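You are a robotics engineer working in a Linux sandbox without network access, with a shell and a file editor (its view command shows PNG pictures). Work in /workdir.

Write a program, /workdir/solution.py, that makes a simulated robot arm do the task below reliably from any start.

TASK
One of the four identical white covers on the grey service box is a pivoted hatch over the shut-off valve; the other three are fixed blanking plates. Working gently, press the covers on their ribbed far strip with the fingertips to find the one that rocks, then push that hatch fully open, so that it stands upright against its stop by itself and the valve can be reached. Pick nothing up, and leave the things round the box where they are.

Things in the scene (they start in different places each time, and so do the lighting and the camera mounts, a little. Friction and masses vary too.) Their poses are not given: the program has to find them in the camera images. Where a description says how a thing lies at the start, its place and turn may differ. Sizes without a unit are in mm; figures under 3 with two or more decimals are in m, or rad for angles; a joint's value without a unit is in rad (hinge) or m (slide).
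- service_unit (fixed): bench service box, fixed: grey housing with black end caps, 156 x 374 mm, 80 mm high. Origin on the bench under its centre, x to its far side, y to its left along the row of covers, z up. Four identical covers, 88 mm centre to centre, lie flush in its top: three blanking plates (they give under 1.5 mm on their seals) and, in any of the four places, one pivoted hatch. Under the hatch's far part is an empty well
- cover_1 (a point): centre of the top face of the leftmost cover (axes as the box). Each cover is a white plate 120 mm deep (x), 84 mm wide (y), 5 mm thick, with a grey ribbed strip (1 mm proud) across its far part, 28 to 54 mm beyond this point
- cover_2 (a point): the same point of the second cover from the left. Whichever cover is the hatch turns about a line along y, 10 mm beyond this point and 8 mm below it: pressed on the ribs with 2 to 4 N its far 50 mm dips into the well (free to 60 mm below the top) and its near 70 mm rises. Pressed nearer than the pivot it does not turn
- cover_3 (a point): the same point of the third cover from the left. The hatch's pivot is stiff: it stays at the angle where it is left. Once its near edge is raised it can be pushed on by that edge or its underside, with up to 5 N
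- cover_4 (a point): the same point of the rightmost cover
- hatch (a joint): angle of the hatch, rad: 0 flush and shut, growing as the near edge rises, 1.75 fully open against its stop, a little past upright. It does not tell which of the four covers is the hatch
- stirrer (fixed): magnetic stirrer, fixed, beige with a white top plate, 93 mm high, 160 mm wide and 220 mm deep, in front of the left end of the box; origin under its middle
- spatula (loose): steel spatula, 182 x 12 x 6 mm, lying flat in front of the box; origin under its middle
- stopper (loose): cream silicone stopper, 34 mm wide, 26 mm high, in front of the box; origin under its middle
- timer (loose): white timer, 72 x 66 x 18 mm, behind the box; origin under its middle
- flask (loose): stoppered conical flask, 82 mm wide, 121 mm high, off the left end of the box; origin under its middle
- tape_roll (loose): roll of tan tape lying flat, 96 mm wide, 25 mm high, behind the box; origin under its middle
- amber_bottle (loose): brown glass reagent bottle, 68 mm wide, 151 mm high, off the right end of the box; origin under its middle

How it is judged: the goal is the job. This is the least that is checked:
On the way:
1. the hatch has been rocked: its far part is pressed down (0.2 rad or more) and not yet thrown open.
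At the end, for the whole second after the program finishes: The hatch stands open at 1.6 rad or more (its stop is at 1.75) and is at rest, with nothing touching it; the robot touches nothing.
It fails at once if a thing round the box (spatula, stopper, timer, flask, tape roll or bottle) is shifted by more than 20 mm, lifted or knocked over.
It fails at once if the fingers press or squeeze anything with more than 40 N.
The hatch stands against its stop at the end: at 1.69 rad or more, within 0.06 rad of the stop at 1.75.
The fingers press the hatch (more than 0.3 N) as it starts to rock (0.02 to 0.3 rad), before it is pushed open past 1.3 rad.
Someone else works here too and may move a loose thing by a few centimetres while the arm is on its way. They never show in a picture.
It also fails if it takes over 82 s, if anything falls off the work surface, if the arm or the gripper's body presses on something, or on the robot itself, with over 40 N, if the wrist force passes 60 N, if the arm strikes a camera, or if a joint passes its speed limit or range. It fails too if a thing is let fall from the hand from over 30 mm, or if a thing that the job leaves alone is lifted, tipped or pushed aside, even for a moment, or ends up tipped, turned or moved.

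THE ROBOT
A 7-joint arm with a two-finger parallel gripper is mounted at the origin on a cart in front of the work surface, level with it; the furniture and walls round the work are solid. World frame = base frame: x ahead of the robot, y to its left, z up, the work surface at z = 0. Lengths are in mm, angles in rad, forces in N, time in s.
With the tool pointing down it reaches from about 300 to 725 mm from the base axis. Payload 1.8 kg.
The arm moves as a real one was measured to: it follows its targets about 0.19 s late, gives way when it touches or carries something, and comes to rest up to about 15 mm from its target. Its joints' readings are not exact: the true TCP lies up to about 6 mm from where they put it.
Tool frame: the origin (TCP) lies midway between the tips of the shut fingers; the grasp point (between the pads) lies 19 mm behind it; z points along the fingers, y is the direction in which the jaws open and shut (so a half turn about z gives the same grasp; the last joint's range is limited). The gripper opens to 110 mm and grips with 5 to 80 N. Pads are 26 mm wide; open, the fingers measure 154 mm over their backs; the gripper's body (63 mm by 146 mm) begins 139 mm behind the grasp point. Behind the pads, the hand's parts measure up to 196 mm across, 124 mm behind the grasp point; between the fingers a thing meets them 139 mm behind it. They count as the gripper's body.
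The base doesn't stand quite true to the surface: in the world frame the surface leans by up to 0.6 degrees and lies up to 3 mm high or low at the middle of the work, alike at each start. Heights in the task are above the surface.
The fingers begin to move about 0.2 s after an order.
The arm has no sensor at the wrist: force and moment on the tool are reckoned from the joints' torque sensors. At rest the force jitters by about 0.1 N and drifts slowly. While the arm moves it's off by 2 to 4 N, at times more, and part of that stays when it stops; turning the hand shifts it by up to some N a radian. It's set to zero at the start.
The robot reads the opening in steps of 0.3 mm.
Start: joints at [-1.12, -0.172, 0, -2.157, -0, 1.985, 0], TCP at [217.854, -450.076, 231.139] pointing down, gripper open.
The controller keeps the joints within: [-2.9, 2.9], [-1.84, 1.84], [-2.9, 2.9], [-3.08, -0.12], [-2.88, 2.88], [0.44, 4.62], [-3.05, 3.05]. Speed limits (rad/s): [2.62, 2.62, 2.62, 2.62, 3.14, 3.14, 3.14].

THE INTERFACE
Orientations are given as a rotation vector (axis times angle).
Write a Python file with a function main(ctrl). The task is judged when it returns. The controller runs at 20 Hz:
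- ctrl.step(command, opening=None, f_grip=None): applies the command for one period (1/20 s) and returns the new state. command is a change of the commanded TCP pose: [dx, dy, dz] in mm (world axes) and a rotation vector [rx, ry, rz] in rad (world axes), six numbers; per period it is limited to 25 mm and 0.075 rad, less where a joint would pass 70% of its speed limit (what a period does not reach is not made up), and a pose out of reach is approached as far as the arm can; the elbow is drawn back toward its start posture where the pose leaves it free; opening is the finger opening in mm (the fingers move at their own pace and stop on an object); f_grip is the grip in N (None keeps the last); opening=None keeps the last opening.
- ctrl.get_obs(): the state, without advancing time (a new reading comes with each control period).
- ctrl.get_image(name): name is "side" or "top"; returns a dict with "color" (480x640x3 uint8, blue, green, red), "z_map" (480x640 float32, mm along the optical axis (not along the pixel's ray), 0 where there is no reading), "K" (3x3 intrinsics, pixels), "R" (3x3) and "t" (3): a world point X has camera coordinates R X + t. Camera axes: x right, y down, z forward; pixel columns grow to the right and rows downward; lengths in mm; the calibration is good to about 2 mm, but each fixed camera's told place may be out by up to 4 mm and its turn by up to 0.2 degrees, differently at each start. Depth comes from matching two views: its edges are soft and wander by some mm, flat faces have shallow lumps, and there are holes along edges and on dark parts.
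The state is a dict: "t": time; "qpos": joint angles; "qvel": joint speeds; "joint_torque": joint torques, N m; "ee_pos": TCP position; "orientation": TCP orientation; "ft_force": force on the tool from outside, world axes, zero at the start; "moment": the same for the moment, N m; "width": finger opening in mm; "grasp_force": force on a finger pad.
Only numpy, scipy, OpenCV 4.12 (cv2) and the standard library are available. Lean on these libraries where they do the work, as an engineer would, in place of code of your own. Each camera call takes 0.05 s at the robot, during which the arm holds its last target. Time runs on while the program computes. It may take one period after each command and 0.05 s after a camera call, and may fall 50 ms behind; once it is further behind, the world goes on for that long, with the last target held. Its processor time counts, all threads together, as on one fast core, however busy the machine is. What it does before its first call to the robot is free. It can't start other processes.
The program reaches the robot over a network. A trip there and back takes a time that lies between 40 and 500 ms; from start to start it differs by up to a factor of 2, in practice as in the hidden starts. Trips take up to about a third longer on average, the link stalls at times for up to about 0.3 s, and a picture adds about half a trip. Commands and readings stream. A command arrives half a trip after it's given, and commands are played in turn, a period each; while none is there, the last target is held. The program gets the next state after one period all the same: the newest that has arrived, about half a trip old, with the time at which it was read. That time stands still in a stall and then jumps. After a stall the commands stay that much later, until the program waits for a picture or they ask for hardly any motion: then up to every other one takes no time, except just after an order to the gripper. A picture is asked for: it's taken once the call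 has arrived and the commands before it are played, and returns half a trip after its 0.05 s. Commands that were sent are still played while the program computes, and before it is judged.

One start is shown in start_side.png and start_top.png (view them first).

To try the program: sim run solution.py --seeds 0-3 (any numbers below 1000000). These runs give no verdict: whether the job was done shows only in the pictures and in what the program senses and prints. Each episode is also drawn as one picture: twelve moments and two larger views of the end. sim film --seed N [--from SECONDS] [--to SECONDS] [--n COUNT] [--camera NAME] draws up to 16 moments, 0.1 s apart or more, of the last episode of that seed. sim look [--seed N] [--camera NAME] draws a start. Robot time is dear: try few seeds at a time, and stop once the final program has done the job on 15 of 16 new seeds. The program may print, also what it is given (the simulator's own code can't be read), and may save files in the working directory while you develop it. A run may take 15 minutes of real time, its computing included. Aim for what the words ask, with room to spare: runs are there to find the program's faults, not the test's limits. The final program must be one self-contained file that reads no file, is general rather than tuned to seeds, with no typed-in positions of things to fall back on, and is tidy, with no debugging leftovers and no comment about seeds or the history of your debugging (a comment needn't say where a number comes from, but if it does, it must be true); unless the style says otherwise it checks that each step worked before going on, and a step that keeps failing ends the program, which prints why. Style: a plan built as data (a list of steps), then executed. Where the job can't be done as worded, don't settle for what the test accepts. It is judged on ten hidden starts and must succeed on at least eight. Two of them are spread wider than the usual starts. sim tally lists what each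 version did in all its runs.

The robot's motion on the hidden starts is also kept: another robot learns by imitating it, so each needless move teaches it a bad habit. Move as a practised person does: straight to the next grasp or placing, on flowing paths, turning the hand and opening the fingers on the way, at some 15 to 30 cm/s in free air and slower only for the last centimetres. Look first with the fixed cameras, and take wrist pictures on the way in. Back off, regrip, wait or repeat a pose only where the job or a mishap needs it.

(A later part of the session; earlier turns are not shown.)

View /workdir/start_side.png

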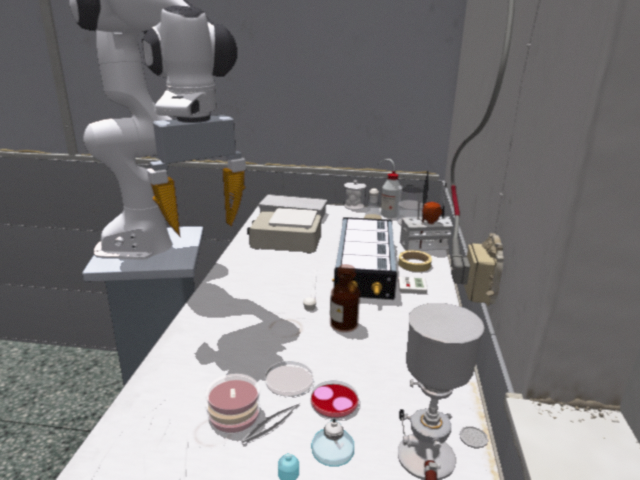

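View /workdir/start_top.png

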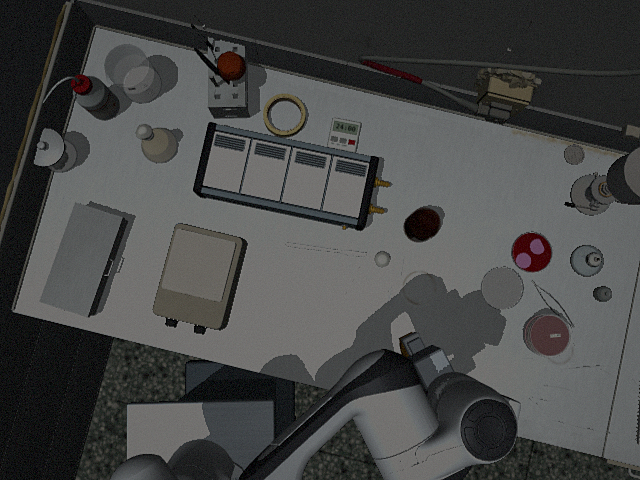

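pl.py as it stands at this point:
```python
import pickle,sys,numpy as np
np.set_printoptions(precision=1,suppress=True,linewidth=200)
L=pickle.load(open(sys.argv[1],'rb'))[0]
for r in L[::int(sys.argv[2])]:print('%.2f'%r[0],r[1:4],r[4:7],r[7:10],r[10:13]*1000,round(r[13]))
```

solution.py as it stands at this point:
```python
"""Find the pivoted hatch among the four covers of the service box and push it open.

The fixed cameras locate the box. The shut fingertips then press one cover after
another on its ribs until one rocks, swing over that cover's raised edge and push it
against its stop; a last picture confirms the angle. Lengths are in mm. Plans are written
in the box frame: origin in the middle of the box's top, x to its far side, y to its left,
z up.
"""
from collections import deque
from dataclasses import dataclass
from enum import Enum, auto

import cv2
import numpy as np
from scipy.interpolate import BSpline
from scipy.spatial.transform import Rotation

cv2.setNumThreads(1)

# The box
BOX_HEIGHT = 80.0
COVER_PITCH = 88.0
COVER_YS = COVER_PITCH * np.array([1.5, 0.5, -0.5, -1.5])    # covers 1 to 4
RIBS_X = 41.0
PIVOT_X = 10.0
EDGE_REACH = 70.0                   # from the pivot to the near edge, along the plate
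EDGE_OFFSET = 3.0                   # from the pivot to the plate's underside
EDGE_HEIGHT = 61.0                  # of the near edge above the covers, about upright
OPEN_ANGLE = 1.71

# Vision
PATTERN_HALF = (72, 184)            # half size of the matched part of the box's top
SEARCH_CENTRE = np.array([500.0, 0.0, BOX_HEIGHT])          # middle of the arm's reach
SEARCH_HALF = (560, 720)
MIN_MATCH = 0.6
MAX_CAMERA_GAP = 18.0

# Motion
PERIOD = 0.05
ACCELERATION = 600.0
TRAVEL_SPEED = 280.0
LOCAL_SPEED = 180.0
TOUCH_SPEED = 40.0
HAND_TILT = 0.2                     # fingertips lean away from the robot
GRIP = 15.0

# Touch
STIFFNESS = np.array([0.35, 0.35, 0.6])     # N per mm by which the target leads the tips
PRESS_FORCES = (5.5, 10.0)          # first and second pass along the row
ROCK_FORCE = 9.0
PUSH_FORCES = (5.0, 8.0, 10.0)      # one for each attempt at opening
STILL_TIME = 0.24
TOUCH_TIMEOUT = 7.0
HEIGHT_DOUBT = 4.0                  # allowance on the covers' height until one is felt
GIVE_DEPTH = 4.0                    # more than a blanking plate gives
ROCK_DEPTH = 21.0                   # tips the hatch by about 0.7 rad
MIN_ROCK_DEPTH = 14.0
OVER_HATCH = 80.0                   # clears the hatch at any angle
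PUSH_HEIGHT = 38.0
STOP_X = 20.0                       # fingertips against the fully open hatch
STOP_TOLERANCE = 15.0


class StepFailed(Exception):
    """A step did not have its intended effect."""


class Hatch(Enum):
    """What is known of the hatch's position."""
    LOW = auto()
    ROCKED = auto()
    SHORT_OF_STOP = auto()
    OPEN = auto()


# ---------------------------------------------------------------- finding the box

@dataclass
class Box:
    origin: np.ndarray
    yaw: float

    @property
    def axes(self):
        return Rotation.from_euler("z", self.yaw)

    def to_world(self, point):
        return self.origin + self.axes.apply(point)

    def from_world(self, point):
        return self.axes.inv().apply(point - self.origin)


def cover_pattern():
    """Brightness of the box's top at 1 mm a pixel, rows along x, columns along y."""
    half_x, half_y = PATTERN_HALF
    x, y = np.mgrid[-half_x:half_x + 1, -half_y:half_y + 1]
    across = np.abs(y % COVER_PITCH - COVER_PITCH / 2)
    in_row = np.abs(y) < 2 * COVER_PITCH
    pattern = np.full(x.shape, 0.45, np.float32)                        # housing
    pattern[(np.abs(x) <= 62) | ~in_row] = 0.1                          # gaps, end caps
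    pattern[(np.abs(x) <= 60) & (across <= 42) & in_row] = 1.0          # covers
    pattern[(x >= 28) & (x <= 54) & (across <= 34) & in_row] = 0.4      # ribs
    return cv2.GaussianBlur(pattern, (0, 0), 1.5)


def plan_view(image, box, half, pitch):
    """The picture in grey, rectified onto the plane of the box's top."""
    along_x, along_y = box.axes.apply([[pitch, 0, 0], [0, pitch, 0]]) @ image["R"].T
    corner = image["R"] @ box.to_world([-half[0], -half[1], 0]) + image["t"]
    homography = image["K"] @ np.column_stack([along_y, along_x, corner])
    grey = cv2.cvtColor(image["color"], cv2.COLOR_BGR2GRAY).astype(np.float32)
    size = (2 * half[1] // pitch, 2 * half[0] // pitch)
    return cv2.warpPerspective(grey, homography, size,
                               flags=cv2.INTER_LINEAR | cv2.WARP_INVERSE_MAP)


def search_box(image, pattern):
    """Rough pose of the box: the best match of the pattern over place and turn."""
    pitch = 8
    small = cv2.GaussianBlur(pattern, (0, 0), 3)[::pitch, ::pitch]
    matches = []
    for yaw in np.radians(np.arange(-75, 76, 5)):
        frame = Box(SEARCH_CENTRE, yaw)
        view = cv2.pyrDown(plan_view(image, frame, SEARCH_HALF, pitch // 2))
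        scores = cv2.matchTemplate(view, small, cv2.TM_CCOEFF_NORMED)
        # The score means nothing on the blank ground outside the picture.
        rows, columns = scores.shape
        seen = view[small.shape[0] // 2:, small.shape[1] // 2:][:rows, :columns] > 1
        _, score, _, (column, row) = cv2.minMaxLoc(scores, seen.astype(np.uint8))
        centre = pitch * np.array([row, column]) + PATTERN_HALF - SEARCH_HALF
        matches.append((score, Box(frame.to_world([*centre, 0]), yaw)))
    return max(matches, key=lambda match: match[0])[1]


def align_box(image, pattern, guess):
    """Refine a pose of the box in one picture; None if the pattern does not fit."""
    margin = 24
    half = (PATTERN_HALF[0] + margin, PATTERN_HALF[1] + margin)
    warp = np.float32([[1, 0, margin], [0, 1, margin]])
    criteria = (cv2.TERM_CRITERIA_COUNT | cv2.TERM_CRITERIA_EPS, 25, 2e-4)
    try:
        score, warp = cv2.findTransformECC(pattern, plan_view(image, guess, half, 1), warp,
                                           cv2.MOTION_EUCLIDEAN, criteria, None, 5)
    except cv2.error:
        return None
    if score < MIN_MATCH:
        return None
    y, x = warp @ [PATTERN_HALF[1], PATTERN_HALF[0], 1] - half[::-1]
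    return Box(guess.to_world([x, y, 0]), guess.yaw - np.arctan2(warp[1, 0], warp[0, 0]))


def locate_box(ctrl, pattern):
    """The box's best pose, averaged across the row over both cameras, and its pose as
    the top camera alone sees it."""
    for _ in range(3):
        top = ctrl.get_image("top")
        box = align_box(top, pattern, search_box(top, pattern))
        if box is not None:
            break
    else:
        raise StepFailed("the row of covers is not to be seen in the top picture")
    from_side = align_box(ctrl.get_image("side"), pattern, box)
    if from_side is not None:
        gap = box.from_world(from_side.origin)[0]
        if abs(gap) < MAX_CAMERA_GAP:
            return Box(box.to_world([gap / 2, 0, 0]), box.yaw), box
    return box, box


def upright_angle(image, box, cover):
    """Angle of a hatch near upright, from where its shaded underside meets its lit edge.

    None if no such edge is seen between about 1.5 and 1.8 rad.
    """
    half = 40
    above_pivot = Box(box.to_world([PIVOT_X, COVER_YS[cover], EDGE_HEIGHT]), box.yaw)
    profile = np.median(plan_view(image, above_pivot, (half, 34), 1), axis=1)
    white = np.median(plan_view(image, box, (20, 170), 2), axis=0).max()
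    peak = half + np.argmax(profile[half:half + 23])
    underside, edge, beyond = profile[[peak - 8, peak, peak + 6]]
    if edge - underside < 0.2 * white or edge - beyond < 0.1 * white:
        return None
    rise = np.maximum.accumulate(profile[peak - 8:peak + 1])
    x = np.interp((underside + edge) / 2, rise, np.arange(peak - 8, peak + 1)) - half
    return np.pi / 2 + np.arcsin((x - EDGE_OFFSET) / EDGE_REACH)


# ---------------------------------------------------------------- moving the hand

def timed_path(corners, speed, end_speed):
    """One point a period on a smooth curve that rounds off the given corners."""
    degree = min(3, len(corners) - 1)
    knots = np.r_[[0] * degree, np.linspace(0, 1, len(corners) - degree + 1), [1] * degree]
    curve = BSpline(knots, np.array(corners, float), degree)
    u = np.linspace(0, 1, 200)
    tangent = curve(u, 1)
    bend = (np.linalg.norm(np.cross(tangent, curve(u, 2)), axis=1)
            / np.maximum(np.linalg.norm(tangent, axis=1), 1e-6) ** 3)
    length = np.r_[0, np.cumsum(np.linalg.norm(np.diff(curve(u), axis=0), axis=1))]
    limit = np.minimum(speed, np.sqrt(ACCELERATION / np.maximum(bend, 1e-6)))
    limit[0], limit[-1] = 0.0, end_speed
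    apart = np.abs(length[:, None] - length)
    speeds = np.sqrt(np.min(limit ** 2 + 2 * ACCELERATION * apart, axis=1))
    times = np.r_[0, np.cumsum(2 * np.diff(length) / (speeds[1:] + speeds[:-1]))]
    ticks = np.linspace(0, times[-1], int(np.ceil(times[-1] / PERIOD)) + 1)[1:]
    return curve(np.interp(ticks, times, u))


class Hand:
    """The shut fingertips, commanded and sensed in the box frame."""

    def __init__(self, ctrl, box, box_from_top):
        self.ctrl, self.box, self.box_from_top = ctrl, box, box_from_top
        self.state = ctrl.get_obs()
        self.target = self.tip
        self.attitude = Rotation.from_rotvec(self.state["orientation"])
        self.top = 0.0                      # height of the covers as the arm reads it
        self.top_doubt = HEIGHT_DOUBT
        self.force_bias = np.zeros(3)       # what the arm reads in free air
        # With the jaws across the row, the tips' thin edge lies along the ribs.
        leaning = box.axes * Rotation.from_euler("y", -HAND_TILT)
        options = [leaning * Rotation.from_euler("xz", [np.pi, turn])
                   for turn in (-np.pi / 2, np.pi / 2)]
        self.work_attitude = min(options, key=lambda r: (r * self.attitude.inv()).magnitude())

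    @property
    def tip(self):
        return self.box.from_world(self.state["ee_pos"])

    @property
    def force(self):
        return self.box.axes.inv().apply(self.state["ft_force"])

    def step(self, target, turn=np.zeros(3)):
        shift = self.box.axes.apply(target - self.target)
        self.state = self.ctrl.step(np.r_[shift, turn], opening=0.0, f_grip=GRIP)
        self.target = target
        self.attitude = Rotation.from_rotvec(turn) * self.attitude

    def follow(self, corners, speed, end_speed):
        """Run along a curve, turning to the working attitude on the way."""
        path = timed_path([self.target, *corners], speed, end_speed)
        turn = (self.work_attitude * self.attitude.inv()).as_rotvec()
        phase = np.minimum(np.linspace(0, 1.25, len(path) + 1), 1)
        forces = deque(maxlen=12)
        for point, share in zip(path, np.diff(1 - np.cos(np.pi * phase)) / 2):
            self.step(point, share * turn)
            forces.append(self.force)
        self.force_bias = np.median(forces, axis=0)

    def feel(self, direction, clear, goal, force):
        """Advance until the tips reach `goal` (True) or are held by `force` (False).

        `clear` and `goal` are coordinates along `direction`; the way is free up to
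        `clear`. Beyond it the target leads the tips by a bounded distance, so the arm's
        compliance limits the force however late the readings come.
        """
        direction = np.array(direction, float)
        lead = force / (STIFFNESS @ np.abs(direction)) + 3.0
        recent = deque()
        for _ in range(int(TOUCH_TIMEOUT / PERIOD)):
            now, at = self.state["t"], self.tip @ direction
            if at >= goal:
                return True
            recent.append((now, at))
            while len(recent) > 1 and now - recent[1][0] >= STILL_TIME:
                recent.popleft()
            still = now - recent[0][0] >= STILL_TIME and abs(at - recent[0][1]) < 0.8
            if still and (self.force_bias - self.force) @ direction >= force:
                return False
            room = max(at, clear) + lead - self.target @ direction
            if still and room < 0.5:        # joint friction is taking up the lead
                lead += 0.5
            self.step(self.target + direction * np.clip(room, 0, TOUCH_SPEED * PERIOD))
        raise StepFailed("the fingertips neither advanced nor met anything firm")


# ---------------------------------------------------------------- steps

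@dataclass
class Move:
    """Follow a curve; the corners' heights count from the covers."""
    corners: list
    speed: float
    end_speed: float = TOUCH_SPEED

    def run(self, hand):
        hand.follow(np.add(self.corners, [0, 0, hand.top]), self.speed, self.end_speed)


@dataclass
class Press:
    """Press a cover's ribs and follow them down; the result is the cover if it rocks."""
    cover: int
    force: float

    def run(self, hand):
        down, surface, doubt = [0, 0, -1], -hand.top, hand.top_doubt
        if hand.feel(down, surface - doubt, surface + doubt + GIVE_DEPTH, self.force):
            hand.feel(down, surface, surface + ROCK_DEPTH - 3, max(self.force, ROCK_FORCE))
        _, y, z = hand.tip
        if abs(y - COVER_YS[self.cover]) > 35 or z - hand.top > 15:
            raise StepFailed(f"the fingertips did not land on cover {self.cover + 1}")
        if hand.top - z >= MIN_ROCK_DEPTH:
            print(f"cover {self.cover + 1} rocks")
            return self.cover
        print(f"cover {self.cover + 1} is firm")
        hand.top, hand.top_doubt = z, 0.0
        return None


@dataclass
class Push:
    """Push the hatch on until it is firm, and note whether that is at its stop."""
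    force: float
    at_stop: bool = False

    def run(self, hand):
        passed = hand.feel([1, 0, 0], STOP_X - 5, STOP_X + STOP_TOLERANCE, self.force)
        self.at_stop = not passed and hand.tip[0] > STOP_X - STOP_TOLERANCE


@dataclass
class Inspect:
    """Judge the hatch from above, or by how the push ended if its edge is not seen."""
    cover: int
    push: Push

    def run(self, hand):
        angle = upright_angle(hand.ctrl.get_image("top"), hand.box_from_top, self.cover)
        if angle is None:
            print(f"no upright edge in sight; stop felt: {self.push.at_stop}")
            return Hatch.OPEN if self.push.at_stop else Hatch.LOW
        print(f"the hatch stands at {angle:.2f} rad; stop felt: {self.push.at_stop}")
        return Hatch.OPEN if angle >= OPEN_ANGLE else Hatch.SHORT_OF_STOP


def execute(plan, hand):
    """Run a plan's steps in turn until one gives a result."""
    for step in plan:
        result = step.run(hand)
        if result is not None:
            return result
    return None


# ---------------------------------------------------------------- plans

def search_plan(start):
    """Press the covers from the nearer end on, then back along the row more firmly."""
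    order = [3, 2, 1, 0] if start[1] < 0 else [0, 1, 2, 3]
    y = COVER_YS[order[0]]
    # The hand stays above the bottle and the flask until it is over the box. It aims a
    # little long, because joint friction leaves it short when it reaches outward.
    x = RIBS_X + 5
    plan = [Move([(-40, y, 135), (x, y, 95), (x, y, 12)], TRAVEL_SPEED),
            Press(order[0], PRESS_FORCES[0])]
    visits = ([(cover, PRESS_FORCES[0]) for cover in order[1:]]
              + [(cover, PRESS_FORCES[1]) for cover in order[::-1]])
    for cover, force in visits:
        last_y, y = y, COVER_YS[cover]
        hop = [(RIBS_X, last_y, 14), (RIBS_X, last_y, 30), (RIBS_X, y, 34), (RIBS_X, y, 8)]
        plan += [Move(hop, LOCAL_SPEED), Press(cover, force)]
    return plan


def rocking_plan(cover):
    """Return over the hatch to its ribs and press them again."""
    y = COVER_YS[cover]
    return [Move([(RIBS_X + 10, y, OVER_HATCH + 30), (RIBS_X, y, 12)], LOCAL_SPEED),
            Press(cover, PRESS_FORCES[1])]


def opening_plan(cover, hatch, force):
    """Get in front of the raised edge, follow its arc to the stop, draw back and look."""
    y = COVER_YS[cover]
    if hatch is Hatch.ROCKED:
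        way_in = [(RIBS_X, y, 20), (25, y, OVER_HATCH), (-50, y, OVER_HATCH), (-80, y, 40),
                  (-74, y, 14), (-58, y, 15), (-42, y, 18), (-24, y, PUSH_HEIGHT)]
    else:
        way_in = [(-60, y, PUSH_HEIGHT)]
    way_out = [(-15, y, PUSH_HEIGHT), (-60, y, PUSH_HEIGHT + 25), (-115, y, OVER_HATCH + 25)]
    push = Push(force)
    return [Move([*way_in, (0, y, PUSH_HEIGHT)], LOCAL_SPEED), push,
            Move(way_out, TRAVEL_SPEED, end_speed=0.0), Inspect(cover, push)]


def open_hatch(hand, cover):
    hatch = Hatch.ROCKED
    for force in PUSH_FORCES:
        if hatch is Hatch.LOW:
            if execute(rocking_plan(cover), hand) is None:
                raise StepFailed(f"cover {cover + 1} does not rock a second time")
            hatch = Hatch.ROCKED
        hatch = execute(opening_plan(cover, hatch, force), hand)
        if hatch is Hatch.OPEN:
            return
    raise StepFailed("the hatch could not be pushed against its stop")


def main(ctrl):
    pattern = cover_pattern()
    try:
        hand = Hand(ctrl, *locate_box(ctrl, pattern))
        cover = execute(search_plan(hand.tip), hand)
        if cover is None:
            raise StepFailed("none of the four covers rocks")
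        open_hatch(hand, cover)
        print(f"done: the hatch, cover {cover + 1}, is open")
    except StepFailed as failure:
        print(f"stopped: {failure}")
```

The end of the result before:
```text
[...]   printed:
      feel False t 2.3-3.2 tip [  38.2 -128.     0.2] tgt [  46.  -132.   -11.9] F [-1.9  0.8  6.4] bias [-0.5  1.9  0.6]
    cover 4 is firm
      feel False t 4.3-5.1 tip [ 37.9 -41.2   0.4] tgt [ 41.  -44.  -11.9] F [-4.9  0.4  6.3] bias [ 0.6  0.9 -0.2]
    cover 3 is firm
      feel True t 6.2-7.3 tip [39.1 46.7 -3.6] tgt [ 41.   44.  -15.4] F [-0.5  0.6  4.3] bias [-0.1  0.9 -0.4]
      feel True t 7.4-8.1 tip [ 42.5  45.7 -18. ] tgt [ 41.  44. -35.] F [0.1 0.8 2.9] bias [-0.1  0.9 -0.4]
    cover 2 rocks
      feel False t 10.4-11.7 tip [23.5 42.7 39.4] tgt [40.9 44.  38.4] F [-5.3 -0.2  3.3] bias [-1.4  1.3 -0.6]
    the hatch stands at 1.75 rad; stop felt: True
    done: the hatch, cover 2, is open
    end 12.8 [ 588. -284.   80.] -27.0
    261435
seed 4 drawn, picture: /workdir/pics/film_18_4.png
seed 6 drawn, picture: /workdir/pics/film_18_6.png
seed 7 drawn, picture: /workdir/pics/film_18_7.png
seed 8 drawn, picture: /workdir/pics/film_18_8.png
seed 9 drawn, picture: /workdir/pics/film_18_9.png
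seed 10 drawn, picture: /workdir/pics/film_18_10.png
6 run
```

```bash
cd /workdir; python3 - <<'E'
s=open('solution.py').read()
def rep(a,b):
    global s
    assert s.count(a)==1,a
    s=s.replace(a,b)
rep('''RIBS_X = 41.0
''','''RIBS_X = 41.0                       # middle of the ribbed strip
''')
rep('''# Touch
''','''# Touch
PRESS_X = RIBS_X + 3                # joint friction leaves the tips a little short
''')
rep('''    # The hand stays above the bottle and the flask until it is over the box. It aims a
    # little long, because joint friction leaves it short when it reaches outward.
    x = RIBS_X + 5
''','''    # The hand stays above the bottle and the flask until it is over the box.
    x = PRESS_X + 3                 # a long reach outward ends shorter still
''')
rep("hop = [(RIBS_X, last_y, 14), (RIBS_X, last_y, 30), (RIBS_X, y, 34), (RIBS_X, y, 8)]","hop = [(PRESS_X, last_y, 14), (PRESS_X, last_y, 30), (PRESS_X, y, 34), (PRESS_X, y, 8)]")
rep("[(RIBS_X + 10, y, OVER_HATCH + 30), (RIBS_X, y, 12)]","[(PRESS_X, y, OVER_HATCH + 50), (PRESS_X + 5, y, OVER_HATCH), (PRESS_X, y, 12)]")
rep('''    return [Move([(PRESS_X, y, OVER_HATCH + 50), (PRESS_X + 5, y, OVER_HATCH), (PRESS_X, y, 12)], LOCAL_SPEED),
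            Press(cover, PRESS_FORCES[1])]''','''    way_back = [(PRESS_X, y, OVER_HATCH + 50), (PRESS_X + 5, y, OVER_HATCH), (PRESS_X, y, 12)]
    return [Move(way_back, LOCAL_SPEED), Press(cover, PRESS_FORCES[1])]''')
rep("way_in = [(RIBS_X, y, 20)","way_in = [(PRESS_X, y, 20)")
open('solution.py','w').write(s)
E
cat > inj.txt <<'E'

_op=opening_plan;N=[0]
def opening_plan(cover,hatch,force):
    p=_op(cover,hatch,force);N[0]+=1;y=COVER_YS[cover]
    if N[0]==1: p[0].corners=p[0].corners[:6];p[1]=Move([(-70,y,60)],100)
    if N[0]==2: p[1]=Move([(14,y,38)],40)
    return p
_sp=search_plan
def search_plan(s):
    p=_sp(s);p[1]=Move([(47,-132,10)],40);return p
E
cat solution.py inj.txt wrap.txt > dbg2.py; sim run dbg2.py --seeds 5
```

```text
seed 5: ran (35.34 s, 0.07 s of it while the program computed)
  peaks (forces smoothed over 0.04 s; joint_speed as a share of its limit): {'wrist_N': 19.55, 'joint_speed': 0.3}
  printed:
      feel False t 3.6-4.5 tip [ 42.1 -41.7   0.7] tgt [ 44.  -44.  -11.4] F [-2.5  1.2  7.8] bias [ 1.6 -1.4 -0.4]
    cover 3 is firm
      feel False t 5.6-6.5 tip [41.4 46.7  1. ] tgt [ 44.   44.  -11.4] F [-3.1  1.8  6.7] bias [ 2.1 -1.1  0.4]
    cover 2 is firm
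      feel False t 7.7-8.5 tip [ 40.9 134.6   1.5] tgt [ 44.  132.  -11.1] F [-3.   2.   7.9] bias [ 1.6 -1.6 -0.6]
    cover 1 is firm
      feel False t 9.2-12.0 tip [ 41.9 132.5   0.7] tgt [ 44. 132. -29.] F [-3.4  0.5 10.3] bias [-1.5  0.5  7.4]
    cover 1 is firm
      feel False t 13.2-14.1 tip [40.1 39.9  0.8] tgt [ 44.  44. -19.] F [-3.7 -0.9 10.6] bias [1.6 0.5 0. ]
    cover 2 is firm
      feel False t 15.3-16.7 tip [ 34.4 -46.    0.4] tgt [ 44.  -44.  -22.8] F [-4.8  0.1 10.2] bias [1.1 0.5 0.8]
    cover 3 is firm
      feel True t 17.9-18.8 tip [  36.3 -132.9   -5.1] tgt [  44.  -132.   -23.3] F [-0.7 -1.3  5.1] bias [ 1.8  0.4 -0.6]
      feel True t 18.8-19.3 tip [  40.6 -132.4  -18.8] tgt [  44. -132.  -37.] F [ 0.5 -0.3  4.2] bias [ 1.8  0.4 -0.6]
    cover 4 rocks
    no upright edge in sight; stop felt: False
      feel True t 24.7-25.6 tip [  41.3 -130.1   -5. ] tgt [  44.  -132.   -21.6] F [-0.  -0.6 -0. ] bias [ 1.4 -0.5  0.6]
      feel True t 25.6-25.9 tip [  41.2 -130.2  -18. ] tgt [  44.  -132.   -33.6] F [-0.6  0.3  0.4] bias [ 1.4 -0.5  0.6]
    cover 4 rocks
    the hatch stands at 1.58 rad; stop felt: False
      feel False t 30.8-32.2 tip [  22.6 -130.2   40.2] tgt [  54.7 -132.    38.4] F [-10.3  -1.9   3.8] bias [1.5 0.5 0.5]
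    the hatch stands at 1.75 rad; stop felt: True
    done: the hatch, cover 4, is open
    end 33.3333 [ 617. -241.   80.] -12.0
    247429
seed 5 drawn, picture: /workdir/pics/film_19_5.png
1 run
```

```bash
cd /workdir; python3 - <<'E'
s=open('solution.py').read()
s=s.replace("for cover in order[::-1]])","for cover in order])").replace("from the nearer end on, then back along the row more firmly.","from the nearer end on, then all of them again more firmly.")
open('solution.py','w').write(s)
E
sim run solution.py --seeds 100-107; sed -n 1,70p solution.py; sed -n '/^class Hand/,$p' solution.py
```

```text
seed 100: ran (14.42 s, 0.29 s of it while the program computed)
  peaks (forces smoothed over 0.04 s; joint_speed as a share of its limit): {'wrist_N': 9.96, 'joint_speed': 0.36}
  printed:
    cover 4 is firm
    cover 3 is firm
    cover 2 rocks
    the hatch stands at 1.75 rad; stop felt: True
    done: the hatch, cover 2, is open
seed 101: ran (13.42 s, 0.49 s of it while the program computed)
  peaks (forces smoothed over 0.04 s; joint_speed as a share of its limit): {'wrist_N': 10.69, 'joint_speed': 0.38}
  printed:
    cover 4 is firm
    cover 3 rocks
    the hatch stands at 1.75 rad; stop felt: True
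    done: the hatch, cover 3, is open
seed 102: ran (14.64 s, 0.29 s of it while the program computed)
  peaks (forces smoothed over 0.04 s; joint_speed as a share of its limit): {'wrist_N': 10.9, 'joint_speed': 0.48}
  printed:
    cover 4 is firm
    cover 3 is firm
    cover 2 rocks
    the hatch stands at 1.75 rad; stop felt: True
    done: the hatch, cover 2, is open
seed 103: ran (27.17 s, 0.29 s of it while the program computed)
  peaks (forces smoothed over 0.04 s; joint_speed as a share of its limit): {'wrist_N': 13.17, 'joint_speed': 0.59}
  printed:
    cover 4 is firm
    cover 3 is firm
    cover 2 is firm
    cover 1 is firm
    cover 4 is firm
    cover 3 is firm
    cover 2 is firm
    cover 1 rocks
    the hatch stands at 1.76 rad; stop felt: True
    done: the hatch, cover 1, is open
seed 104: ran (10.93 s, 0.06 s of it while the program computed)
  peaks (forces smoothed over 0.04 s; joint_speed as a share of its limit): {'wrist_N': 7.79, 'joint_speed': 0.35}
  printed:
    cover 4 rocks
    the hatch stands at 1.75 rad; stop felt: True
    done: the hatch, cover 4, is open
seed 105: ran (10.47 s)
  peaks (forces smoothed over 0.04 s; joint_speed as a share of its limit): {'wrist_N': 7.85, 'joint_speed': 0.34}
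  printed:
    cover 4 rocks
    the hatch stands at 1.75 rad; stop felt: True
    done: the hatch, cover 4, is open
seed 106: ran (17.25 s)
  peaks (forces smoothed over 0.04 s; joint_speed as a share of its limit): {'wrist_N': 8.05, 'joint_speed': 0.32}
  printed:
    cover 4 is firm
    cover 3 is firm
    cover 2 is firm
    cover 1 rocks
    the hatch stands at 1.76 rad; stop felt: True
    done: the hatch, cover 1, is open
seed 107: ran (13.47 s)
  peaks (forces smoothed over 0.04 s; joint_speed as a share of its limit): {'wrist_N': 10.04, 'joint_speed': 0.58}
  printed:
    cover 4 is firm
    cover 3 is firm
    cover 2 rocks
    the hatch stands at 1.75 rad; stop felt: True
    done: the hatch, cover 2, is open
seed 100 drawn, picture: /workdir/pics/film_27_100.png
seed 101 drawn, picture: /workdir/pics/film_27_101.png
seed 102 drawn, picture: /workdir/pics/film_27_102.png
seed 103 drawn, picture: /workdir/pics/film_27_103.png
seed 104 drawn, picture: /workdir/pics/film_27_104.png
seed 105 drawn, picture: /workdir/pics/film_27_105.png
seed 106 drawn, picture: /workdir/pics/film_27_106.png
seed 107 drawn, picture: /workdir/pics/film_27_107.png
8 run
"""Find the pivoted hatch among the four covers of the service box and push it open.

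The fixed cameras locate the box. The shut fingertips then press one cover after
another on its ribs until one rocks, swing over that cover's raised edge and push it
against its stop; a last picture confirms the angle. Lengths are in mm. Plans are written
in the box frame: origin in the middle of the box's top, x to its far side, y to its left,
z up.
"""
from collections import deque
from dataclasses import dataclass
from enum import Enum, auto

import cv2
import numpy as np
from scipy.interpolate import BSpline
from scipy.spatial.transform import Rotation

cv2.setNumThreads(1)

# The box
BOX_HEIGHT = 80.0
COVER_PITCH = 88.0
COVER_YS = COVER_PITCH * np.array([1.5, 0.5, -0.5, -1.5])    # covers 1 to 4
RIBS_X = 41.0                       # middle of the ribbed strip
PIVOT_X = 10.0
EDGE_REACH = 70.0                   # from the pivot to the near edge, along the plate
EDGE_OFFSET = 3.0                   # from the pivot to the plate's underside
EDGE_HEIGHT = 61.0                  # of the near edge above the covers, about upright
OPEN_ANGLE = 1.71

# Vision
PATTERN_HALF = (72, 184)            # half size of the matched part of the box's top
SEARCH_CENTRE = np.array([500.0, 0.0, BOX_HEIGHT])          # middle of the arm's reach
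SEARCH_HALF = (560, 720)
MIN_MATCH = 0.6
MAX_CAMERA_GAP = 18.0

# Motion
PERIOD = 0.05
ACCELERATION = 600.0
TRAVEL_SPEED = 280.0
LOCAL_SPEED = 180.0
TOUCH_SPEED = 40.0
HAND_TILT = 0.2                     # fingertips lean away from the robot
GRIP = 15.0

# Touch
PRESS_X = RIBS_X + 3                # joint friction leaves the tips a little short
STIFFNESS = np.array([0.35, 0.35, 0.6])     # N per mm by which the target leads the tips
PRESS_FORCES = (5.5, 10.0)          # first and second pass along the row
ROCK_FORCE = 9.0
PUSH_FORCES = (5.0, 8.0, 10.0)      # one for each attempt at opening
STILL_TIME = 0.24
TOUCH_TIMEOUT = 7.0
HEIGHT_DOUBT = 4.0                  # allowance on the covers' height until one is felt
GIVE_DEPTH = 4.0                    # more than a blanking plate gives
ROCK_DEPTH = 21.0                   # tips the hatch by about 0.7 rad
MIN_ROCK_DEPTH = 14.0
OVER_HATCH = 80.0                   # clears the hatch at any angle
PUSH_HEIGHT = 38.0
STOP_X = 20.0                       # fingertips against the fully open hatch
STOP_TOLERANCE = 15.0


class StepFailed(Exception):
    """A step did not have its intended effect."""


class Hatch(Enum):
    """What is known of the hatch's position."""
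class Hand:
    """The shut fingertips, commanded and sensed in the box frame."""

    def __init__(self, ctrl, box, box_from_top):
        self.ctrl, self.box, self.box_from_top = ctrl, box, box_from_top
        self.state = ctrl.get_obs()
        self.target = self.tip
        self.attitude = Rotation.from_rotvec(self.state["orientation"])
        self.top = 0.0                      # height of the covers as the arm reads it
        self.top_doubt = HEIGHT_DOUBT
        self.force_bias = np.zeros(3)       # what the arm reads in free air
        # With the jaws across the row, the tips' thin edge lies along the ribs.
        leaning = box.axes * Rotation.from_euler("y", -HAND_TILT)
        options = [leaning * Rotation.from_euler("xz", [np.pi, turn])
                   for turn in (-np.pi / 2, np.pi / 2)]
        self.work_attitude = min(options, key=lambda r: (r * self.attitude.inv()).magnitude())

    @property
    def tip(self):
        return self.box.from_world(self.state["ee_pos"])

    @property
    def force(self):
        return self.box.axes.inv().apply(self.state["ft_force"])

    def step(self, target, turn=np.zeros(3)):
        shift = self.box.axes.apply(target - self.target)
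        self.state = self.ctrl.step(np.r_[shift, turn], opening=0.0, f_grip=GRIP)
        self.target = target
        self.attitude = Rotation.from_rotvec(turn) * self.attitude

    def follow(self, corners, speed, end_speed):
        """Run along a curve, turning to the working attitude on the way."""
        path = timed_path([self.target, *corners], speed, end_speed)
        turn = (self.work_attitude * self.attitude.inv()).as_rotvec()
        phase = np.minimum(np.linspace(0, 1.25, len(path) + 1), 1)
        forces = deque(maxlen=12)
        for point, share in zip(path, np.diff(1 - np.cos(np.pi * phase)) / 2):
            self.step(point, share * turn)
            forces.append(self.force)
        self.force_bias = np.median(forces, axis=0)

    def feel(self, direction, clear, goal, force):
        """Advance until the tips reach `goal` (True) or are held by `force` (False).

        `clear` and `goal` are coordinates along `direction`; the way is free up to
        `clear`. Beyond it the target leads the tips by a bounded distance, so the arm's
        compliance limits the force however late the readings come.
        """
        direction = np.array(direction, float)
        lead = force / (STIFFNESS @ np.abs(direction)) + 3.0
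        recent = deque()
        for _ in range(int(TOUCH_TIMEOUT / PERIOD)):
            now, at = self.state["t"], self.tip @ direction
            if at >= goal:
                return True
            recent.append((now, at))
            while len(recent) > 1 and now - recent[1][0] >= STILL_TIME:
                recent.popleft()
            still = now - recent[0][0] >= STILL_TIME and abs(at - recent[0][1]) < 0.8
            if still and (self.force_bias - self.force) @ direction >= force:
                return False
            room = max(at, clear) + lead - self.target @ direction
            if still and room < 0.5:        # joint friction is taking up the lead
                lead += 0.5
            self.step(self.target + direction * np.clip(room, 0, TOUCH_SPEED * PERIOD))
        raise StepFailed("the fingertips neither advanced nor met anything firm")


# ---------------------------------------------------------------- steps

@dataclass
class Move:
    """Follow a curve; the corners' heights count from the covers."""
    corners: list
    speed: float
    end_speed: float = TOUCH_SPEED

    def run(self, hand):
        hand.follow(np.add(self.corners, [0, 0, hand.top]), self.speed, self.end_speed)


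@dataclass
class Press:
    """Press a cover's ribs and follow them down; the result is the cover if it rocks."""
    cover: int
    force: float

    def run(self, hand):
        down, surface, doubt = [0, 0, -1], -hand.top, hand.top_doubt
        if hand.feel(down, surface - doubt, surface + doubt + GIVE_DEPTH, self.force):
            hand.feel(down, surface, surface + ROCK_DEPTH - 3, max(self.force, ROCK_FORCE))
        _, y, z = hand.tip
        if abs(y - COVER_YS[self.cover]) > 35 or z - hand.top > 15:
            raise StepFailed(f"the fingertips did not land on cover {self.cover + 1}")
        if hand.top - z >= MIN_ROCK_DEPTH:
            print(f"cover {self.cover + 1} rocks")
            return self.cover
        print(f"cover {self.cover + 1} is firm")
        hand.top, hand.top_doubt = z, 0.0
        return None


@dataclass
class Push:
    """Push the hatch on until it is firm, and note whether that is at its stop."""
    force: float
    at_stop: bool = False

    def run(self, hand):
        passed = hand.feel([1, 0, 0], STOP_X - 5, STOP_X + STOP_TOLERANCE, self.force)
        self.at_stop = not passed and hand.tip[0] > STOP_X - STOP_TOLERANCE


@dataclass
class Inspect:
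    """Judge the hatch from above, or by how the push ended if its edge is not seen."""
    cover: int
    push: Push

    def run(self, hand):
        angle = upright_angle(hand.ctrl.get_image("top"), hand.box_from_top, self.cover)
        if angle is None:
            print(f"no upright edge in sight; stop felt: {self.push.at_stop}")
            return Hatch.OPEN if self.push.at_stop else Hatch.LOW
        print(f"the hatch stands at {angle:.2f} rad; stop felt: {self.push.at_stop}")
        return Hatch.OPEN if angle >= OPEN_ANGLE else Hatch.SHORT_OF_STOP


def execute(plan, hand):
    """Run a plan's steps in turn until one gives a result."""
    for step in plan:
        result = step.run(hand)
        if result is not None:
            return result
    return None


# ---------------------------------------------------------------- plans

def search_plan(start):
    """Press the covers from the nearer end on, then all of them again more firmly."""
    order = [3, 2, 1, 0] if start[1] < 0 else [0, 1, 2, 3]
    y = COVER_YS[order[0]]
    # The hand stays above the bottle and the flask until it is over the box.
    x = PRESS_X + 3                 # a long reach outward ends shorter still
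    plan = [Move([(-40, y, 135), (x, y, 95), (x, y, 12)], TRAVEL_SPEED),
            Press(order[0], PRESS_FORCES[0])]
    visits = ([(cover, PRESS_FORCES[0]) for cover in order[1:]]
              + [(cover, PRESS_FORCES[1]) for cover in order])
    for cover, force in visits:
        last_y, y = y, COVER_YS[cover]
        hop = [(PRESS_X, last_y, 14), (PRESS_X, last_y, 30), (PRESS_X, y, 34), (PRESS_X, y, 8)]
        plan += [Move(hop, LOCAL_SPEED), Press(cover, force)]
    return plan


def rocking_plan(cover):
    """Return over the hatch to its ribs and press them again."""
    y = COVER_YS[cover]
    way_back = [(PRESS_X, y, OVER_HATCH + 50), (PRESS_X + 5, y, OVER_HATCH), (PRESS_X, y, 12)]
    return [Move(way_back, LOCAL_SPEED), Press(cover, PRESS_FORCES[1])]


def opening_plan(cover, hatch, force):
    """Get in front of the raised edge, follow its arc to the stop, draw back and look."""
    y = COVER_YS[cover]
    if hatch is Hatch.ROCKED:
        way_in = [(PRESS_X, y, 20), (25, y, OVER_HATCH), (-50, y, OVER_HATCH), (-80, y, 40),
                  (-74, y, 14), (-58, y, 15), (-42, y, 18), (-24, y, PUSH_HEIGHT)]
    else:
        way_in = [(-60, y, PUSH_HEIGHT)]
    way_out = [(-15, y, PUSH_HEIGHT), (-60, y, PUSH_HEIGHT + 25), (-115, y, OVER_HATCH + 25)]
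    push = Push(force)
    return [Move([*way_in, (0, y, PUSH_HEIGHT)], LOCAL_SPEED), push,
            Move(way_out, TRAVEL_SPEED, end_speed=0.0), Inspect(cover, push)]


def open_hatch(hand, cover):
    hatch = Hatch.ROCKED
    for force in PUSH_FORCES:
        if hatch is Hatch.LOW:
            if execute(rocking_plan(cover), hand) is None:
                raise StepFailed(f"cover {cover + 1} does not rock a second time")
            hatch = Hatch.ROCKED
        hatch = execute(opening_plan(cover, hatch, force), hand)
        if hatch is Hatch.OPEN:
            return
    raise StepFailed("the hatch could not be pushed against its stop")


def main(ctrl):
    pattern = cover_pattern()
    try:
        hand = Hand(ctrl, *locate_box(ctrl, pattern))
        cover = execute(search_plan(hand.tip), hand)
        if cover is None:
            raise StepFailed("none of the four covers rocks")
        open_hatch(hand, cover)
        print(f"done: the hatch, cover {cover + 1}, is open")
    except StepFailed as failure:
        print(f"stopped: {failure}")
```

```bash
cd /workdir; cat solution.py wrap.txt > dbg.py; sim run dbg.py --seeds 103; python3 pl.py $(ls -t data/r_*|head -1) 1 | awk '$1>6.5 && $1<10.5'
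```

```text
seed 103: ran (27.37 s)
  peaks (forces smoothed over 0.04 s; joint_speed as a share of its limit): {'wrist_N': 13.18, 'joint_speed': 0.58}
  printed:
      feel False t 2.2-3.2 tip [  38.6 -129.2   -0. ] tgt [  47.  -132.   -12.7] F [-3.3  0.2  5.6] bias [-0.1 -2.4  0.5]
    cover 4 is firm
      feel False t 4.4-5.2 tip [ 36.3 -41.6   0.3] tgt [ 44.  -44.  -12.2] F [-2.   0.6  5.9] bias [-0.1 -3.4 -0.2]
    cover 3 is firm
      feel False t 6.3-7.1 tip [33.5 45.5  0.7] tgt [ 44.   44.  -11.9] F [-3.   1.1  5.7] bias [ 0.2 -4.1  0. ]
    cover 2 is firm
      feel False t 8.3-9.0 tip [ 33.7 133.1   1.5] tgt [ 44.  132.  -11.5] F [-3.1  0.9  6. ] bias [ 0.2 -4.1 -0.7]
    cover 1 is firm
      feel False t 11.0-11.9 tip [  40.8 -134.3   -0.3] tgt [  44.  -132.   -19.9] F [-4.9 -1.1 10.6] bias [-0.3 -3.1 -0.1]
    cover 4 is firm
      feel False t 13.1-14.0 tip [ 36.1 -39.6   0. ] tgt [ 44.  -44.  -20.5] F [-3.9 -0.2 10.1] bias [-0.2 -3.9 -0.9]
    cover 3 is firm
      feel False t 15.2-16.1 tip [33.4 46.3  0.3] tgt [ 44.   44.  -20.1] F [-3.5  1.4 10.6] bias [ 0.2 -4.1 -0.6]
    cover 2 is firm
      feel True t 17.3-18.5 tip [ 38.6 133.4  -4.4] tgt [ 44.  132.  -24.9] F [-0.   2.   6.9] bias [ 0.4 -4.1 -0.5]
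      feel True t 18.6-20.1 tip [ 46.2 132.8 -17.8] tgt [ 44.  132.  -37.4] F [1.7 1.8 6.5] bias [ 0.4 -4.1 -0.5]
    cover 1 rocks
      feel False t 22.4-24.0 tip [ 30.6 130.7  39.3] tgt [ 48.  132.   38.3] F [-5.6  0.8  1.7] bias [-1.1 -3.9 -0.9]
    the hatch stands at 1.76 rad; stop felt: True
    done: the hatch, cover 1, is open
    end 25.1167 [ 544. -365.   80.] -47.0
    260140
seed 103 drawn, picture: /workdir/pics/film_28_103.png
1 run
6.52 [44.  44.  -1.7] [35.4 50.  19.3] [-0.5 -2.4  0.1] [0. 0. 0.] 1
6.57 [44.  44.  -3.7] [34.  50.6 15. ] [ 0.4 -3.3 -0.7] [0. 0. 0.] 1
6.62 [44.  44.  -5.7] [33.1 50.  11. ] [ 0.5 -3.8 -0.6] [0. 0. 0.] 1
6.67 [44.  44.  -7.7] [32.6 48.6  7.5] [ 0.3 -4.4 -1. ] [0. 0. 0.] 1
6.72 [44.  44.  -9.7] [32.5 47.   4.6] [ 0.  -3.8 -1.3] [0. 0. 0.] 1
6.77 [ 44.   44.  -11.7] [32.7 45.7  2.3] [ 0.2 -3.8 -0.5] [0. 0. 0.] 1
6.82 [ 44.   44.  -11.9] [33.2 45.1  0.7] [-2.9 -2.5  5.1] [0. 0. 0.] 1
6.87 [ 44.   44.  -11.9] [33.3 45.4  0.7] [-3.8 -3.9  5.7] [0. 0. 0.] 1
6.92 [ 44.   44.  -11.9] [33.5 45.5  1. ] [-2.8 -3.2  4.5] [0. 0. 0.] 1
6.97 [ 44.   44.  -11.9] [33.5 45.5  0.9] [-2.6 -2.9  4.5] [0. 0. 0.] 1
7.02 [ 44.   44.  -11.9] [33.5 45.4  0.7] [-2.5 -3.1  5.1] [0. 0. 0.] 1
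7.07 [ 44.   44.  -11.9] [33.5 45.4  0.7] [-2.6 -3.   5.4] [0. 0. 0.] 1
7.12 [ 44.   44.  -11.9] [33.5 45.5  0.7] [-2.9 -3.   5.7] [0. 0. 0.] 1
7.17 [ 44.   44.  -11.1] [33.5 45.4  0.7] [-2.7 -2.9  5.6] [0. 0. 0.] 1
7.22 [44. 44. -9.] [33.5 45.5  0.7] [-2.6 -2.7  5.5] [0. 0. 0.] 1
7.27 [44.  44.  -5.5] [33.5 45.4  0.7] [-2.7 -2.7  5.6] [0. 0. 0.] 1
7.32 [44.  44.1 -0.5] [33.5 45.4  0.7] [-2.7 -2.6  5.6] [0. 0. 0.] 1
7.37 [44.  44.4  5.9] [33.5 45.4  0.7] [-2.7 -2.5  5.6] [0. 0. 0.] 1
7.42 [44.  45.5 12.5] [33.5 45.4  0.7] [-2.7 -2.4  5.6] [0. 0. 0.] 1
7.47 [44.  47.5 17.4] [33.5 45.5  0.7] [-3.  -2.5  5.5] [0. 0. 0.] 1
7.52 [44.  50.4 21. ] [33.7 45.5  0.9] [-3.4 -2.5  4.7] [0. 0. 0.] 1
7.57 [44.  54.8 24. ] [34.2 45.5  1.4] [-1.8 -2.6  2.3] [0. 0. 0.] 1
7.62 [44.  61.  26.4] [35.3 45.6  2.4] [-0.3 -2.  -1.1] [0. 0. 0.] 1
7.67 [44.  68.9 28.3] [36.9 45.9  4.1] [-0.8 -2.6 -1.7] [0. 0. 0.] 1
7.72 [44.  77.6 29.7] [39.3 46.5  6.5] [ 0.3 -3.  -2.8] [0. 0. 0.] 1
7.77 [44.  86.3 30.5] [41.9 48.   9.5] [ 0.9 -3.7 -1.1] [0. 0. 0.] 1
7.82 [44.  95.1 30.8] [44.2 50.2 12.8] [ 0.1 -3.9 -1.6] [0. 0. 0.] 1
7.87 [ 44.  103.8  30.3] [45.6 53.4 16.2] [ 0.1 -4.4 -1.8] [0. 0. 0.] 1
7.92 [ 44.  112.4  28.8] [46.2 58.  19.5] [ 0.7 -4.3 -0.3] [0. 0. 0.] 1
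7.97 [ 44.  119.5  26.4] [46.  64.1 22.7] [ 2.8 -4.2 -0.9] [0. 0. 0.] 1
8.02 [ 44.  124.9  23.3] [45.2 71.6 25.8] [ 1.7 -4.8 -0.5] [0. 0. 0.] 1
8.07 [ 44.  128.6  19.6] [43.8 80.1 28.8] [ 1.3 -4.4  1.3] [0. 0. 0.] 1
8.12 [ 44.  130.9  15.3] [42.1 89.4 31.4] [ 0.2 -4.5  0.9] [0. 0. 0.] 1
8.17 [ 44.  131.8  11.4] [40.6 98.9 33.2] [-0.7 -2.6  0.4] [0. 0. 0.] 1
8.22 [ 44.  132.    8.7] [ 39.2 108.3  34.1] [-0.2 -3.2  0.7] [0. 0. 0.] 1
8.27 [ 44.  132.    6.7] [ 38.2 117.1  33.6] [ 0.3 -3.2  0.5] [0. 0. 0.] 1
8.32 [ 44.  132.    4.7] [ 37.3 124.8  31.9] [-0.2 -2.7 -0.3] [0. 0. 0.] 1
8.37 [ 44.  132.    2.7] [ 36.3 130.8  28.7] [ 0.1 -3.  -0. ] [0. 0. 0.] 1
8.42 [ 44.  132.    0.7] [ 35.2 134.8  24.5] [-0.2 -2.8  0.6] [0. 0. 0.] 1
8.47 [ 44.  132.   -1.3] [ 34.1 137.   19.7] [ 0.5 -2.7  1.6] [0. 0. 0.] 1
8.52 [ 44.  132.   -3.3] [ 33.3 137.5  14.9] [ 0.8 -2.4  0.2] [0. 0. 0.] 1
8.57 [ 44.  132.   -5.3] [ 32.8 136.9  10.5] [ 0.4 -2.7 -1. ] [0. 0. 0.] 1
8.62 [ 44.  132.   -7.3] [ 32.7 135.5   6.8] [-1.  -4.1 -1.2] [0. 0. 0.] 1
8.67 [ 44.  132.   -9.3] [ 32.7 133.9   3.9] [-0.5 -3.3 -1.5] [0. 0. 0.] 1
8.72 [ 44.  132.  -11.3] [ 33.1 132.7   1.8] [-5.3 -2.   7.1] [0. 0. 0.] 1
8.77 [ 44.  132.  -11.5] [ 33.5 133.1   1.9] [-2.  -3.2  2.2] [0. 0. 0.] 1
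8.82 [ 44.  132.  -11.5] [ 33.6 133.    1.9] [-2.  -2.4  1.6] [0. 0. 0.] 1
8.87 [ 44.  132.  -11.5] [ 33.7 133.1   1.6] [-2.5 -2.5  3.8] [0. 0. 0.] 1
8.92 [ 44.  132.  -11.5] [ 33.8 133.1   1.5] [-2.8 -3.2  5. ] [0. 0. 0.] 1
8.97 [ 44.  132.  -11.5] [ 33.7 133.1   1.5] [-2.9 -3.2  5.3] [0. 0. 0.] 1
9.02 [ 44.  132.  -10.7] [ 33.8 133.1   1.4] [-2.8 -3.2  5.5] [0. 0. 0.] 1
9.07 [ 44.  132.   -8.6] [ 33.8 133.1   1.4] [-2.9 -3.   5.6] [0. 0. 0.] 1
9.12 [ 44. 132.  -5.] [ 33.8 133.1   1.4] [-2.8 -3.1  5.5] [0. 0. 0.] 1
9.17 [ 44.  131.7   0. ] [ 33.8 133.1   1.4] [-2.9 -2.9  5.6] [0. 0. 0.] 1
9.22 [ 44.  130.8   6.1] [ 33.8 133.1   1.4] [-2.8 -2.8  5.5] [0. 0. 0.] 1
9.27 [ 44.  128.9  11.1] [ 33.8 133.1   1.4] [-2.9 -2.8  5.5] [0. 0. 0.] 1
9.32 [ 44.  125.8  15. ] [ 33.9 133.1   1.5] [-3.  -2.9  5. ] [0. 0. 0.] 1
9.37 [ 44.  121.3  18.3] [ 34.  133.1   1.7] [-3.  -2.9  3.1] [0. 0. 0.] 1
9.42 [ 44.  114.8  21.1] [ 34.5 133.1   2.1] [-1.8 -2.5 -0.1] [0. 0. 0.] 1
9.47 [ 44.  106.7  23.4] [ 35.3 132.7   2.7] [-1.9 -2.5 -0.9] [0. 0. 0.] 1
9.52 [44. 98. 25.] [ 36.7 132.1   3.8] [-1.9 -2.2 -1.5] [0. 0. 0.] 1
9.57 [44.  89.3 26.2] [ 38.7 131.2   5.5] [-2.  -1.6 -3.1] [0. 0. 0.] 1
9.62 [44.  80.6 27.2] [ 40.9 129.6   7.7] [-2.  -2.3 -1.7] [0. 0. 0.] 1
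9.67 [44.  71.8 28. ] [ 43.  127.1  10.1] [-1.5 -2.5 -0.4] [0. 0. 0.] 1
9.72 [44.  63.  28.7] [ 45.4 123.5  13.1] [-0.9 -2.4  0.5] [0. 0. 0.] 1
9.77 [44.  54.2 29.3] [ 48.2 118.6  16.2] [ 0.6 -3.   1. ] [0. 0. 0.] 1
9.82 [44.  45.4 29.8] [ 50.8 112.   19.2] [-0.2 -3.4  0.4] [0. 0. 0.] 1
9.87 [44.  36.6 30.2] [ 53.  103.7  21.7] [ 1.4 -3.5  0.3] [0. 0. 0.] 1
9.92 [44.  27.8 30.6] [54.5 94.1 23.7] [-0.1 -3.1 -1.1] [0. 0. 0.] 1
9.97 [44.  19.  30.9] [55.4 83.6 25.1] [-0.1 -2.9  0.3] [0. 0. 0.] 1
10.02 [44.  10.2 31.2] [55.7 72.8 26.1] [ 0.4 -2.7  0.2] [0. 0. 0.] 1
10.07 [44.   1.4 31.4] [55.6 62.2 26.8] [ 0.2 -2.7 -0.7] [0. 0. 0.] 1
10.12 [44.  -7.4 31.5] [55.  51.9 27.3] [ 0.  -4.   0.1] [0. 0. 0.] 1
10.17 [ 44.  -16.2  31.5] [54.2 41.9 27.6] [-0.7 -4.1  0.3] [0. 0. 0.] 1
10.22 [ 44.  -25.   31.5] [53.3 32.3 27.9] [-1.8 -3.6  0.3] [0. 0. 0.] 1
10.27 [ 44.  -33.8  31.4] [52.3 23.1 28.2] [-0.4 -2.1 -0.8] [0. 0. 0.] 1
10.32 [ 44.  -42.6  31.2] [51.4 14.1 28.5] [-0.4 -3.   0.9] [0. 0. 0.] 1
10.37 [ 44.  -51.4  30.9] [50.7  5.4 28.7] [-0.9 -1.6  1.1] [0. 0. 0.] 1
10.42 [ 44.  -60.2  30.5] [50.3 -3.2 29. ] [-0.2 -3.2 -0.6] [0. 0. 0.] 1
10.47 [ 44.  -69.   29.9] [ 49.9 -11.9  29.2] [ 0.9 -2.9  0.9] [0. 0. 0.] 1
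```

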